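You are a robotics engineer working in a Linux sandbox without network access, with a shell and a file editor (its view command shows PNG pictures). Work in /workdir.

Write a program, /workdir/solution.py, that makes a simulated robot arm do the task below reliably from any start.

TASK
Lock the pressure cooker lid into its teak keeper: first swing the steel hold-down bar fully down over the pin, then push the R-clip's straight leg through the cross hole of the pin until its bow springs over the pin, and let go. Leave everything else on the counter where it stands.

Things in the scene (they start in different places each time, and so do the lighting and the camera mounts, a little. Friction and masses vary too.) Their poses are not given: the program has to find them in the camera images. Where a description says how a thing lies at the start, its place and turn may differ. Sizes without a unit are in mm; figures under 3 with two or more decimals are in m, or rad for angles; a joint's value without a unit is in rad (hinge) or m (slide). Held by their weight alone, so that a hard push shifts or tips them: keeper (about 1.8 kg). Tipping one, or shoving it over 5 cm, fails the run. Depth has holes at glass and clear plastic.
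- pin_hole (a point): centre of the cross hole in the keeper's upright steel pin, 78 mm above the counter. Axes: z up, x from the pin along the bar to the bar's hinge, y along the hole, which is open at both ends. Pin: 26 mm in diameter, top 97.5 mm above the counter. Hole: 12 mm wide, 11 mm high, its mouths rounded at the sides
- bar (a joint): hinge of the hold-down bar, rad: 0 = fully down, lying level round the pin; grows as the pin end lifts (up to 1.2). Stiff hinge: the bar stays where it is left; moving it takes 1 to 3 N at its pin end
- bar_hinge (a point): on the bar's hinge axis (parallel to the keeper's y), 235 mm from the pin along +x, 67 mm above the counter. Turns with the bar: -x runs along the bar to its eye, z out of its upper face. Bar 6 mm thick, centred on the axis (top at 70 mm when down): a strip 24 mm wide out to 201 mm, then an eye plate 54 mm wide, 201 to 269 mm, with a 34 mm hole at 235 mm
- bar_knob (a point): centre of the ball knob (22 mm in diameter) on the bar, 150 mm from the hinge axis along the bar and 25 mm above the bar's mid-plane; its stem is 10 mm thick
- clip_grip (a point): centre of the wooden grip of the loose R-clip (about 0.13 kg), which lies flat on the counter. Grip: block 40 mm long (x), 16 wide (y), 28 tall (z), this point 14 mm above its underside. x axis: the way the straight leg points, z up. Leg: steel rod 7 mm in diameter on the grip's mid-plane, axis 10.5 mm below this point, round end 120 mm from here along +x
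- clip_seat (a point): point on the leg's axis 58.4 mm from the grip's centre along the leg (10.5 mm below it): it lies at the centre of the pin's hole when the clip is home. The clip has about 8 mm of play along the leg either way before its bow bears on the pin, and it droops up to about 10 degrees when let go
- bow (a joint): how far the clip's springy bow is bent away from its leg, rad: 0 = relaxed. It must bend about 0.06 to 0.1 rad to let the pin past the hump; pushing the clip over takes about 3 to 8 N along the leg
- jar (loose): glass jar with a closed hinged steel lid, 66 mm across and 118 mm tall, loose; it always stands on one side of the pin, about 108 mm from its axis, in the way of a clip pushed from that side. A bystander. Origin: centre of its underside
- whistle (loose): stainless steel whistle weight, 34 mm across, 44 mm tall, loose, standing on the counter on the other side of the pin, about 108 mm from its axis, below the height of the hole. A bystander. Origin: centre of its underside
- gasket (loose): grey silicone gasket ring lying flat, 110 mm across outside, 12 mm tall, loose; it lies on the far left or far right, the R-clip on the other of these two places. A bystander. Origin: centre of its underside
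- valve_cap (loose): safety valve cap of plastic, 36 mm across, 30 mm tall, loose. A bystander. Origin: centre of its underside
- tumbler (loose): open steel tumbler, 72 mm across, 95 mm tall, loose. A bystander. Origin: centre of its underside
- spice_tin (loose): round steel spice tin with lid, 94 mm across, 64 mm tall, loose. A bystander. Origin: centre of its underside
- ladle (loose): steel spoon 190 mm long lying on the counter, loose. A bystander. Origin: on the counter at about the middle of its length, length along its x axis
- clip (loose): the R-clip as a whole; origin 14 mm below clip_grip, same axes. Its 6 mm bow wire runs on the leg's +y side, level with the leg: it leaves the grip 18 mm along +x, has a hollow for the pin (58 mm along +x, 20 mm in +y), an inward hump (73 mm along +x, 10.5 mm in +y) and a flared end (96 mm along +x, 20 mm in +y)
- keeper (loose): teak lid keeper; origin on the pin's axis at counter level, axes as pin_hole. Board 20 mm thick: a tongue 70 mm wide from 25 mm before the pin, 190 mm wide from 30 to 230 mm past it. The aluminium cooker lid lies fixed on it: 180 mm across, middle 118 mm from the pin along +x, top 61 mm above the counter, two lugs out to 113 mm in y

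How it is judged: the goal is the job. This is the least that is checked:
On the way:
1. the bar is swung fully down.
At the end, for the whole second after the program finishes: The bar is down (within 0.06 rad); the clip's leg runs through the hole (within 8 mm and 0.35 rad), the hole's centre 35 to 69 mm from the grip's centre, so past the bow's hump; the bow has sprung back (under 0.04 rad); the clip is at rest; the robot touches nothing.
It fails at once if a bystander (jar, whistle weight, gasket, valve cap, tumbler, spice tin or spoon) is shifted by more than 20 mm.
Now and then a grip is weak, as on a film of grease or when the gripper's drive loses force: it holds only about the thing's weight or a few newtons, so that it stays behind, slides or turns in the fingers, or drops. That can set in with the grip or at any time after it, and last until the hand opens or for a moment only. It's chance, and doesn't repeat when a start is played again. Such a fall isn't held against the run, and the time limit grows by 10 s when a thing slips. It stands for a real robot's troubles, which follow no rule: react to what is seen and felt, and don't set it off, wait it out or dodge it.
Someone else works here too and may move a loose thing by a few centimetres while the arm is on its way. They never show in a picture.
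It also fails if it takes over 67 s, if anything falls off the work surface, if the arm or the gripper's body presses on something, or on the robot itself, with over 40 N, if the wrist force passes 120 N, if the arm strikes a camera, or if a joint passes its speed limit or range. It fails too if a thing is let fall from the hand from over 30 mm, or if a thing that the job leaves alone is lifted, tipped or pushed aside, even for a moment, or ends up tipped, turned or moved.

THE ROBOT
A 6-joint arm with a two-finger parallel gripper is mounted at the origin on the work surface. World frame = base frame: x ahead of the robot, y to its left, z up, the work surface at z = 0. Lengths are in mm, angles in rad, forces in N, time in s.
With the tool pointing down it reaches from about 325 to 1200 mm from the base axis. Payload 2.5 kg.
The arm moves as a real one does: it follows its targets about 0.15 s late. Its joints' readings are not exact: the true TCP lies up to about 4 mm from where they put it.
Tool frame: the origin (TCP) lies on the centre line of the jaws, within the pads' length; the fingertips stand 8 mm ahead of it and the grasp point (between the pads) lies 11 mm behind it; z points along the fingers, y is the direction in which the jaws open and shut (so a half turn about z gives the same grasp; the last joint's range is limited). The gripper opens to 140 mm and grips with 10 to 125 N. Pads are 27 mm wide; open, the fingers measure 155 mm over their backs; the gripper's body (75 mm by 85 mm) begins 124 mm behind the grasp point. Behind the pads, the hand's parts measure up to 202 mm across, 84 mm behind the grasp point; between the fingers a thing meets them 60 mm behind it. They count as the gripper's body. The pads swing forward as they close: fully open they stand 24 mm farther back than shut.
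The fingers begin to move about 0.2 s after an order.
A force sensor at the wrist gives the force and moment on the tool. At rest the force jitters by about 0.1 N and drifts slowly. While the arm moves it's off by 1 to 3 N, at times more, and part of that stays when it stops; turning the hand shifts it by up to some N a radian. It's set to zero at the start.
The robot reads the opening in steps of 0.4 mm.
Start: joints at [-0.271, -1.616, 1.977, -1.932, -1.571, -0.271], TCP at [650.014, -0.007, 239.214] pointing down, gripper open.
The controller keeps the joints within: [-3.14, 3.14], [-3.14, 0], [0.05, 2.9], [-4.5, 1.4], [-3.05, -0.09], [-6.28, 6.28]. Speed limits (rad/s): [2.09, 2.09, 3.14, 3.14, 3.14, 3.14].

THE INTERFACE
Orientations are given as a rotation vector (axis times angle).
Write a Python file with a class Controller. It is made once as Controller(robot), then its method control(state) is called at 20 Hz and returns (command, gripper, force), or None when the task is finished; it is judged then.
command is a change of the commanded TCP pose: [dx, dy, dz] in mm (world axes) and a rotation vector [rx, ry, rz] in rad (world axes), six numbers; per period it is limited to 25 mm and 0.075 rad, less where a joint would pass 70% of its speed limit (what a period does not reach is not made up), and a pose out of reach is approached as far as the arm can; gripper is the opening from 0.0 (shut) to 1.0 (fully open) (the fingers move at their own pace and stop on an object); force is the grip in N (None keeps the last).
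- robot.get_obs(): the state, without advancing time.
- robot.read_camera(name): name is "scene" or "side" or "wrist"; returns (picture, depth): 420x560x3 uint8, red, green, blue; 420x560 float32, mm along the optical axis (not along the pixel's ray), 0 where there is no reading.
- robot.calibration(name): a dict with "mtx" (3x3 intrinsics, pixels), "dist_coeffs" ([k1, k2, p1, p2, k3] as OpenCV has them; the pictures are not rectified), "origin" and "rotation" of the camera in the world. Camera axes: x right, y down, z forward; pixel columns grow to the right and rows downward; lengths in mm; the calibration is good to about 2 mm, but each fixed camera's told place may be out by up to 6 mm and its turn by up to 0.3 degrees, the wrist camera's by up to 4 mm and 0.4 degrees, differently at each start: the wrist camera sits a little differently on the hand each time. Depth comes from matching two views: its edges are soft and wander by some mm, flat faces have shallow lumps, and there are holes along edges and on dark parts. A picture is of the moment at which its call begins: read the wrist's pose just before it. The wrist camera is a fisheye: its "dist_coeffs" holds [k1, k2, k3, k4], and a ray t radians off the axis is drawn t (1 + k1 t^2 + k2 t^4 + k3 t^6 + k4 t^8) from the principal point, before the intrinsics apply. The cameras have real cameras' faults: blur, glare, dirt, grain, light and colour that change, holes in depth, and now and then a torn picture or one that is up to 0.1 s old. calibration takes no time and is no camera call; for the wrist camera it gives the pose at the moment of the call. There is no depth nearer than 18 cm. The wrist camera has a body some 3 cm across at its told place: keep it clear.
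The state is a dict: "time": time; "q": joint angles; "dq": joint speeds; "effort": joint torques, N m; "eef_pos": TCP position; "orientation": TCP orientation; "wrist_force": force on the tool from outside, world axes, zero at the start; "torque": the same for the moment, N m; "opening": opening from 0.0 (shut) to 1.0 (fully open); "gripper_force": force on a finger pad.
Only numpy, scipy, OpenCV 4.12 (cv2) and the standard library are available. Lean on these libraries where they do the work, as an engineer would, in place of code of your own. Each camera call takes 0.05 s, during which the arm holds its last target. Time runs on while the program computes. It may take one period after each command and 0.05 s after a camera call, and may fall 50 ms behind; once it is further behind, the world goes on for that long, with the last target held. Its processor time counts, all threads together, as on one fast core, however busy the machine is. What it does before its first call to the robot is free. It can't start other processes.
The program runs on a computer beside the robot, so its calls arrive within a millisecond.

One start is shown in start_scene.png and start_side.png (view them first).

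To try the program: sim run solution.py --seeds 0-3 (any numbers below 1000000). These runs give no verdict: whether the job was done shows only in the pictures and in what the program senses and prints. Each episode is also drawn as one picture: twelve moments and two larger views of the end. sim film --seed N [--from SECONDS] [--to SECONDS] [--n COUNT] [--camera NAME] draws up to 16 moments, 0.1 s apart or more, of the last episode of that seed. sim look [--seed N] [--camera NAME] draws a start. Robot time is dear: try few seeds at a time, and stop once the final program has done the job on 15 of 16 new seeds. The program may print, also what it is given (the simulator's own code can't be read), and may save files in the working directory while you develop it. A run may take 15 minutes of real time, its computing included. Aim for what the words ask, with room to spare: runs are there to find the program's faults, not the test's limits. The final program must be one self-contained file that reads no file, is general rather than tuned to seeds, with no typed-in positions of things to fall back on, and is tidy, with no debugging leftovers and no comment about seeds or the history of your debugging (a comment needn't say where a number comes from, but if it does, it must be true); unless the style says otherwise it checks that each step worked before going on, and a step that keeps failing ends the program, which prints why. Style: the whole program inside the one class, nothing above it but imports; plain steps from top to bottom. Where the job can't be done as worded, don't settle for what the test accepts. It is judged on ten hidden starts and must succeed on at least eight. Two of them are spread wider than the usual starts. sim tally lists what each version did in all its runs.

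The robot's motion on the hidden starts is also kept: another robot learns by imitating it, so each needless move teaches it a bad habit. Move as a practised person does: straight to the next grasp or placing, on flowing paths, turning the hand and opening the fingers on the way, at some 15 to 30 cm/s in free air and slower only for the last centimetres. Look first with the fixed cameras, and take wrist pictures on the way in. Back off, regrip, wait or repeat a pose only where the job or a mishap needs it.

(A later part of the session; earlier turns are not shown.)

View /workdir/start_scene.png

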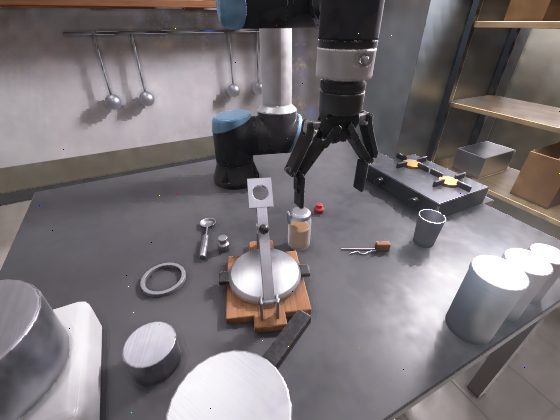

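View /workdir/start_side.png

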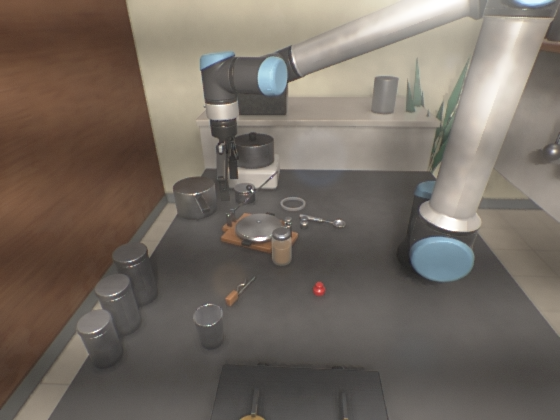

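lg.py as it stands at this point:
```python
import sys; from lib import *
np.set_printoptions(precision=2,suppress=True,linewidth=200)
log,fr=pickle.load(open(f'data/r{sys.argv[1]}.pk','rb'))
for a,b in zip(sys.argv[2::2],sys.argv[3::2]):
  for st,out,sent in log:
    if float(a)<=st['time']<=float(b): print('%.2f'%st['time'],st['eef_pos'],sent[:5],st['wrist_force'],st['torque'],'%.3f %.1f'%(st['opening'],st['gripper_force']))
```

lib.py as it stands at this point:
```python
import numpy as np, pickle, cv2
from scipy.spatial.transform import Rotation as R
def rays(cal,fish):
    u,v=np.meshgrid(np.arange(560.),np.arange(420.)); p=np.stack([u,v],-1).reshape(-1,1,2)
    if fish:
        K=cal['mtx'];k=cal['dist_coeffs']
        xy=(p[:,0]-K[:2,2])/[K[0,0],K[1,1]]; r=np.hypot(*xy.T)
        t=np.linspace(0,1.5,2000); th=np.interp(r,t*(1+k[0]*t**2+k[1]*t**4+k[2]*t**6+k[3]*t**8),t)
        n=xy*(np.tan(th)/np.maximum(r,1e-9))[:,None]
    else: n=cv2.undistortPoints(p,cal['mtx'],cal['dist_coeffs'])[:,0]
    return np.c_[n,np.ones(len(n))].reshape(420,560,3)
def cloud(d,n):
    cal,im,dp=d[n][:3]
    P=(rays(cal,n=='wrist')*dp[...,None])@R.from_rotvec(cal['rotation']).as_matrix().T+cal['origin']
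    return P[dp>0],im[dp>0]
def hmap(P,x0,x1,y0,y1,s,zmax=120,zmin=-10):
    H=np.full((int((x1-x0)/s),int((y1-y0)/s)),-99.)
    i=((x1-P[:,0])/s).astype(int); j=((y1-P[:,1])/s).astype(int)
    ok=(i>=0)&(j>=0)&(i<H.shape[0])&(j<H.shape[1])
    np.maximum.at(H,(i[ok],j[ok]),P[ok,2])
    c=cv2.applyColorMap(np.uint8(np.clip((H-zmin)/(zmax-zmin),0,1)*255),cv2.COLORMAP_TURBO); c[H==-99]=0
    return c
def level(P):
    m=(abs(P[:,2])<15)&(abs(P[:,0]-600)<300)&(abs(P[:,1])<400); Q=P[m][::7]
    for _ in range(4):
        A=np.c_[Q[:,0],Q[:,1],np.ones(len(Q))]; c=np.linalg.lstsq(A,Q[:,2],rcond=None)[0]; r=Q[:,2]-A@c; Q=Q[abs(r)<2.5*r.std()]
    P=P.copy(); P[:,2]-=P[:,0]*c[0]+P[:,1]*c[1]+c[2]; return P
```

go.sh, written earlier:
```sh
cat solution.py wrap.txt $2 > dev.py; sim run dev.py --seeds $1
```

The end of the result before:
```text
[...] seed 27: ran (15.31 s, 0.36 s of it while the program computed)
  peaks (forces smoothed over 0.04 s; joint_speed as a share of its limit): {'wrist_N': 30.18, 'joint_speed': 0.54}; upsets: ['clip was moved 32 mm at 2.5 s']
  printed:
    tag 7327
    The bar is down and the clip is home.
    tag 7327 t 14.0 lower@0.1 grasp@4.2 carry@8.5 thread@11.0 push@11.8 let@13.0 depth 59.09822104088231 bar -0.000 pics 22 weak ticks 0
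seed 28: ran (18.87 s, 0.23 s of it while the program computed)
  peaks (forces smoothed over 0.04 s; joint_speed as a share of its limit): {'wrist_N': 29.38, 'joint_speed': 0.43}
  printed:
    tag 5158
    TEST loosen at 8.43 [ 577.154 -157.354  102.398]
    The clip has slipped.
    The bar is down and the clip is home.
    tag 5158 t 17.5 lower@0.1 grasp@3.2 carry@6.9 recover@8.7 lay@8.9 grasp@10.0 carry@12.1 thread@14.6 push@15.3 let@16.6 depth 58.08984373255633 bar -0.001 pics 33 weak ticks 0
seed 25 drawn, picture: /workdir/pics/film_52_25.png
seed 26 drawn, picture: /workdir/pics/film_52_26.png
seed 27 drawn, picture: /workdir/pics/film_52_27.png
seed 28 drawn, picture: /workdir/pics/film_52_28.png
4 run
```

```bash
cd /workdir; sim tally; cat > slip.txt <<'E'

_B2=Controller
class Controller(_B2):
    done=None
    def tamper(s,out):
        if s.done is None:
            tag=int(s.robot.frames[0][1]['origin'][0]*100%100000)
            s.plan={5457:('push_clip',0.15,9,0.122),5736:('thread_clip',0.6,9,0.122),7387:('carry_clip',1.6,0.07,0.114),7310:('carry_clip',1.6,0.17,0.113),7067:('push_clip',0.5,0.4,0.12),6090:('thread_clip',0.2,9,0.122)}[tag]; s.done=False; s.over=False
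        t=s.state['time']; ph,when,dur,op=s.plan
        if not s.done and s.phase==ph and t-s.t0>when-0.2: s.done=t; print('TEST',s.plan,round(t,2),s.state['eef_pos'])
        if s.done and out[1]>0.2: s.over=True
        if s.done and not s.over and t-s.done<dur: return out[0],op,out[2]
        return out
E
bash go.sh 0-5 slip.txt
```

```text
version 1, grab.py: 8 runs, on seeds 0-7; peak wrist force 0 N, highest fall 0 mm, largest shift of a thing to be left alone 0 mm
version 2, dev.py: 1 runs, on seeds 3; peak wrist force 29 N, highest fall 2 mm, largest shift of a thing to be left alone 0 mm
version 3, dev.py: 12 runs, on seeds 0-2,4-12; peak wrist force 30 N, highest fall 19 mm, largest shift of a thing to be left alone 0 mm
version 4, dev.py: 7 runs, on seeds 9,13-18; peak wrist force 31 N, highest fall 2 mm, largest shift of a thing to be left alone 0 mm
version 5, dev.py: 6 runs, on seeds 20-25; peak wrist force 127 N, highest fall 84 mm, largest shift of a thing to be left alone 26 mm
version 6, dev.py: 6 runs, on seeds 20-25; peak wrist force 33 N, highest fall 78 mm, largest shift of a thing to be left alone 3 mm
version 7, dev.py: 6 runs, on seeds 20-25; peak wrist force 37 N, highest fall 107 mm, largest shift of a thing to be left alone 2 mm
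version 8, dev.py: 6 runs, on seeds 20-21,25-28; peak wrist force 33 N, highest fall 77 mm, largest shift of a thing to be left alone 35 mm
The program as it stands hasn't run.
seed 0: ran (19.14 s, 0.24 s of it while the program computed)
  peaks (forces smoothed over 0.04 s; joint_speed as a share of its limit): {'wrist_N': 23.97, 'joint_speed': 0.44}
  printed:
    tag 5457
    TEST ('push_clip', 0.15, 9, 0.122) 11.59 [483.662 -61.072  91.524]
    The clip is not home yet.
    The bar is down and the clip is home.
    tag 5457 t 17.8 lower@0.1 grasp@4.2 carry@7.1 thread@10.8 push@11.6 let@12.2 grasp@13.2 push@14.9 let@16.7 depth 59.0664188761891 bar -0.000 pics 31 weak ticks 0
seed 1: ran (33.17 s, 0.82 s of it while the program computed)
  peaks (forces smoothed over 0.04 s; joint_speed as a share of its limit): {'wrist_N': 24.83, 'joint_speed': 0.68}
  printed:
    tag 5736
    TEST ('thread_clip', 0.6, 9, 0.122) 9.89 [407.409 241.059  91.378]
    The clip is not home yet.
    The clip cannot be used as it lies.
    The bar is down and the clip is home.
    tag 5736 t 31.8 lower@0.1 grasp@3.7 carry@6.8 thread@9.5 push@10.3 let@11.5 search@12.5 set@12.5 lay@17.1 grasp@23.4 carry@26.9 thread@28.9 push@29.6 let@30.9 depth 57.212028705175506 bar -0.001 pics 41 weak ticks 0
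seed 2: ran (16.74 s, 0.29 s of it while the program computed)
  peaks (forces smoothed over 0.04 s; joint_speed as a share of its limit): {'wrist_N': 28.69, 'joint_speed': 0.41}; upsets: ['clip was moved 19 mm at 5.4 s']
  printed:
    tag 7387
    TEST ('carry_clip', 1.6, 0.07, 0.114) 9.09 [508.2   179.302 124.746]
    The bar is down and the clip is home.
    tag 7387 t 15.4 lower@0.1 grasp@4.1 carry@7.6 recover@9.3 carry@9.5 thread@12.3 push@13.1 let@14.3 depth 58.46764666777433 bar 0.000 pics 29 weak ticks 2
seed 3: ran (14.04 s, 0.34 s of it while the program computed)
  peaks (forces smoothed over 0.04 s; joint_speed as a share of its limit): {'wrist_N': 25.77, 'joint_speed': 0.55}; upsets: ['clip was moved 25 mm at 4.1 s']
  printed:
    tag 7310
    TEST ('carry_clip', 1.6, 0.17, 0.113) 8.29 [ 517.989 -240.774  107.839]
    The bar is down and the clip is home.
    tag 7310 t 12.7 lower@0.1 grasp@3.5 carry@6.9 recover@8.5 carry@8.8 thread@9.7 push@10.4 let@11.7 depth 59.51513428523429 bar -0.000 pics 23 weak ticks 3
seed 4: ran (20.79 s, 0.24 s of it while the program computed)
  peaks (forces smoothed over 0.04 s; joint_speed as a share of its limit): {'wrist_N': 21.81, 'joint_speed': 0.61}
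  printed:
    tag 7067
    TEST ('push_clip', 0.5, 0.4, 0.12) 13.79 [514.484 -94.125  94.634]
    The clip is not home yet.
    The bar is down and the clip is home.
    tag 7067 t 19.4 lower@0.1 grasp@3.8 carry@7.2 recover@11.5 carry@11.7 thread@12.7 push@13.4 let@14.4 grasp@15.5 push@17.1 let@18.4 depth 57.581194659484815 bar 0.001 pics 37 weak ticks 1
seed 5: ran (29.19 s, 0.54 s of it while the program computed)
  peaks (forces smoothed over 0.04 s; joint_speed as a share of its limit): {'wrist_N': 26.07, 'joint_speed': 0.43}
  printed:
    tag 6090
    TEST ('thread_clip', 0.2, 9, 0.122) 10.43 [495.041 -14.761  91.808]
    The clip is not home yet.
    The clip cannot be used as it lies.
    The bar is down and the clip is home.
    tag 6090 t 27.8 lower@0.1 grasp@3.5 carry@6.5 thread@10.4 push@11.1 let@12.4 set@13.3 lay@16.8 grasp@21.5 carry@23.1 thread@24.9 push@25.6 let@26.9 depth 58.72444320905741 bar -0.000 pics 38 weak ticks 0
seed 0 drawn, picture: /workdir/pics/film_58_0.png
seed 1 drawn, picture: /workdir/pics/film_58_1.png
seed 2 drawn, picture: /workdir/pics/film_58_2.png
seed 3 drawn, picture: /workdir/pics/film_58_3.png
seed 4 drawn, picture: /workdir/pics/film_58_4.png
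seed 5 drawn, picture: /workdir/pics/film_58_5.png
6 run
```

```bash
cd /workdir; sim tally | tail -2; awk '$1>10.5 && $1<12.8' data/r7067.txt; python3 lg.py 7067 11.2 11.9; grep -E 'room|pass|>>' data/r6673.txt; python3 -c "
import cv2,numpy as np
cv2.imwrite('pics/d.png',np.hstack([cv2.imread(f'pics/film_{k}.png') for k in ('48_20','52_25')]))"
```

View /workdir/pics/d.png

```text
version 9, dev.py: 6 runs, on seeds 0-5; peak wrist force 29 N, highest fall 40 mm, largest shift of a thing to be left alone 6 mm
The program as it stands hasn't run.
10.59   K [541.43   -0.383  -0.297] 0.000 0.97
10.59      fit True [ -1.611   1.579 -16.079  -0.003   0.004   0.001] 0.93
10.59      aim 62.43 [-0.2 -2.  -1.4] 59.5
11.04   K [541.189  -0.263  -0.296] 0.000 0.98
11.04      fit True [ -1.651   1.434 -15.962  -0.001   0.007   0.001] 0.89
11.04      aim 15.26 [-0.   0.4 -1.6] 59.5
11.29   K [541.054  -0.374  -0.295] 0.000 0.98
11.29      fit True [ -1.426   1.53  -15.985  -0.002   0.006   0.001] 0.94
11.29      aim 0.71 [ 0.2 -0.2 -1.7] 59.5
11.49 << carry_clip False
11.49 >> recover_clip
11.69   K [541.417  -0.363  -0.295] 0.000 0.97
11.69      fit True [ -4.052   1.481 -18.697   0.      0.133  -0.001] 0.88
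11.69      aim 18.12 [ 0.4  0.1 -1.5] 65.0
11.69 << recover_clip None
11.69 >> carry_clip
11.69 pass [ 499.216 -145.01    91.249    1.276   -0.006   -0.003] [ 492.856 -166.692   94.361    1.276   -0.134   -0.001] 160.4832519535962
12.04   K [541.141  -0.366  -0.296] 0.000 0.97
12.04      fit True [ -4.267   1.356 -18.875   0.002   0.129  -0.001] 0.91
12.04      aim 12.02 [ 0.5 -0.2 -1.5] 65.1
12.29   K [541.216  -0.187  -0.295] 0.000 0.97
12.29      fit True [ -4.092   1.577 -18.768  -0.002   0.131  -0.001] 0.89
12.29      aim 1.53 [-0.1 -0.9 -1.9] 65.1
12.54   K [541.272  -0.028  -0.297] 0.001 0.98
12.54      fit True [ -4.253   1.491 -18.865   0.001   0.13   -0.001] 0.87
12.54      aim 0.18 [ 0.5 -0.9 -1.5] 65.1
12.69 << carry_clip True
12.69 >> thread_clip
11.24 [ 494.7  -159.4    93.22] [ 497.11 -152.21   91.26    1.28   -0.01] [-0.28 -0.47 -1.7 ] [-0.12  0.02 -0.01] 0.094 59.5
11.29 [ 495.19 -157.85   92.21] [ 497.82 -149.81   91.25    1.28   -0.01] [ 0.15 -0.2  -1.75] [-0.11  0.02  0.01] 0.094 59.5
11.39 [ 496.31 -154.3    91.4 ] [ 498.51 -147.41   91.25    1.28   -0.01] [-0.04  0.19 -1.72] [-0.04  0.   -0.  ] 0.094 59.5
11.44 [ 496.79 -152.8    91.27] [ 499.22 -145.01   91.25    1.28   -0.01] [ 0.19  0.01 -1.35] [-0.09  0.01  0.  ] 0.094 59.1
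11.49 [ 497.34 -151.02   91.21] [ 499.22 -145.01   91.25    1.28   -0.01] [ 0.94 -0.16 -1.4 ] [-0.03 -0.   -0.01] 0.106 25.7
11.54 [ 497.95 -149.     91.18] [ 499.22 -145.01   91.25    1.28   -0.01] [ 0.15  1.99 -1.7 ] [ 0.43 -0.08 -0.01] 0.088 65.3
11.59 [ 498.44 -147.24   91.15] [ 499.22 -145.01   91.25    1.28   -0.01] [ 0.31  0.45 -1.4 ] [ 0.01 -0.02  0.01] 0.088 65.0
11.64 [ 498.75 -146.15   91.14] [ 499.22 -145.01   91.25    1.28   -0.01] [ 0.8   0.05 -1.74] [-0.   -0.01  0.01] 0.088 65.0
11.69 [ 498.93 -145.55   91.14] [ 499.14 -145.27   91.3     1.28   -0.01] [ 0.42  0.1  -1.48] [-0.03 -0.01  0.01] 0.088 65.0
11.79 [ 499.07 -145.09   91.15] [ 498.81 -146.42   91.51    1.28   -0.02] [ 0.53 -0.07 -1.31] [-0.04 -0.    0.01] 0.088 65.0
11.84 [ 499.06 -145.13   91.16] [ 498.08 -148.92   91.97    1.28   -0.04] [ 0.72  0.19 -1.27] [-0.   -0.02  0.01] 0.088 65.0
11.89 [ 498.95 -145.32   91.19] [ 497.06 -152.45   92.64    1.28   -0.06] [ 0.47  0.83 -1.07] [ 0.09 -0.05  0.  ] 0.088 65.0
0.06 >> lower_bar
3.82 room [8.] [ 346.722 -353.985    2.25     0.267   -0.008   -0.004] False
3.82 >> grasp_clip
7.32 >> carry_clip
7.32 pass [ 326.262 -339.222   16.       0.259    0.       0.   ] [453.54  156.094  94.982  -1.56    0.001  -0.   ] 159.56962756167644
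9.62 >> recover_clip
9.82 >> lay_clip_down
9.82 pass [399.267 -49.272 159.57   -0.797   0.002   0.   ] [319.267  90.728  22.033  -1.764  -1.099  -0.053] 300.46340625730795
10.51 >> search_clip
10.51 room [-62.] [401.213 -35.267  11.75    2.708  -0.19   -1.58 ] True
10.51 >> set_clip_right
14.22 >> lay_clip_down
14.22 pass [360.158 -16.643  14.001  -0.44    0.191  -0.   ] [340.158   3.357  13.001  -0.94   -0.      0.   ] 149.2091141162093
18.48 room [20.404] [370.831 -39.246  25.745   2.218  -0.055  -1.508] True
18.48 >> set_clip_right
24.43 >> search_clip
27.18 room [6.088] [397.266 -62.54   19.801   2.448   0.002  -2.146] True
27.18 >> set_clip_right
31.30 >> lay_clip_down
31.30 pass [391.078 -69.602  13.95   -3.839   0.001   0.   ] [351.078 -69.602  14.527   2.444   0.      0.   ] 151.08645387743434
35.55 room [8.] [356.19  -64.337  19.68    2.424  -0.001  -2.15 ] True
35.55 >> set_clip_right
40.25 >> lay_clip_down
40.25 pass [342.205 -81.277  10.532  -2.287   0.      0.001] [322.205 -81.277  24.28   -1.787  -1.1    -0.001] 81.15546090017975
45.41 room [8.] [331.741 -53.724   3.262   2.903  -0.      0.016] False
45.41 >> grasp_clip
48.96 >> carry_clip
48.96 pass [330.992 -53.887  16.     -3.385   0.      0.   ] [453.567 156.144  95.438  -1.558  -0.003   0.008] 136.0371264875434
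52.41 >> thread_clip
53.16 >> push_clip False
54.41 >> let_go_and_check
```

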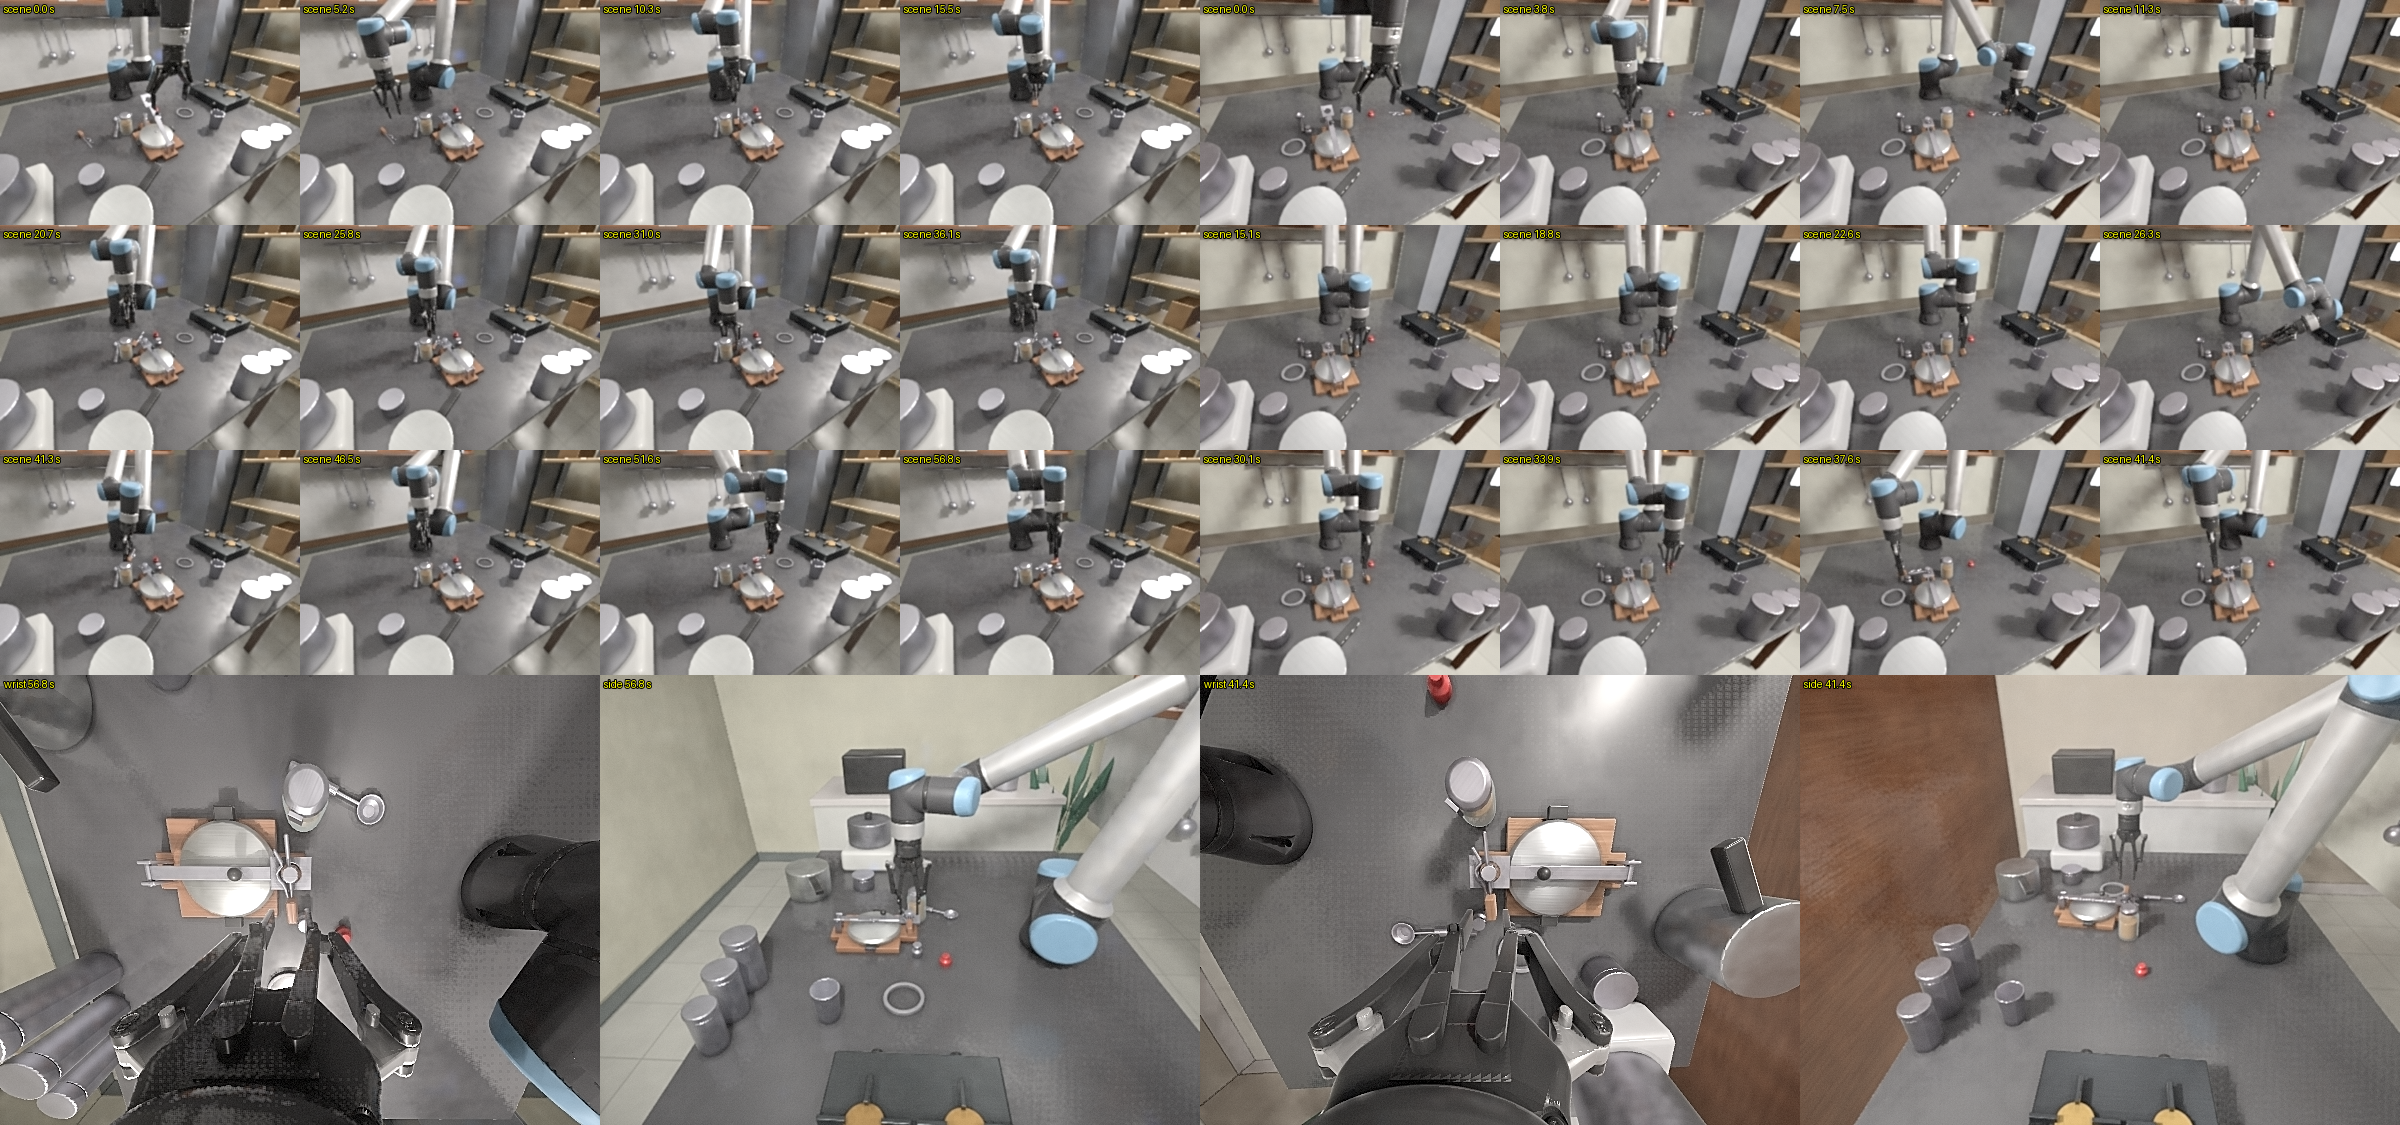

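```bash
cd /workdir; awk '$1>18 && $1<21' data/r6673.txt; cat > t6.py <<'E'
from lib import *; import sys
o=[]
for tag in sys.argv[1:]:
    log,fr=pickle.load(open(f'data/r{tag}.pk','rb'));r=[]
    for fs in (fr[:2],[f for f in fr if f[0]=='wrist'][-1:]):
        P=np.vstack([level(cloud({n:(cal,np.zeros((420,560,3)),dp/10.)},n)[0]) for n,cal,im,dp,st in fs]); P=P[P[:,2]<125]
        r.append(hmap(P,250,800,-450,450,3,60,0))
    o.append(np.hstack(r))
cv2.imwrite('pics/d.png',cv2.resize(np.vstack(o),None,fx=2,fy=2,interpolation=0))
E
python3 t6.py 6511 5158 5568 6673
```

View /workdir/pics/d.png

View /workdir/pics/film_52_26.png

```text
18.48   K [455.215 -16.92    0.009] -0.001 0.98
18.48      fit False [370.831 -39.246  25.745   2.218  -0.055  -1.508] 0.65
18.48 << lay_clip_down None
18.48 << set_clip_right None
18.48 room [20.404] [370.831 -39.246  25.745   2.218  -0.055  -1.508] True
18.48 >> set_clip_right
20.48   K [455.236 -18.46    0.008] 0.023 0.94
20.48      fit False [370.661 -39.602  25.972   2.219  -0.056  -1.527] 0.74
20.48      fit False [448.979 -44.02    9.925   3.086  -0.092  -0.154] 0.11
```

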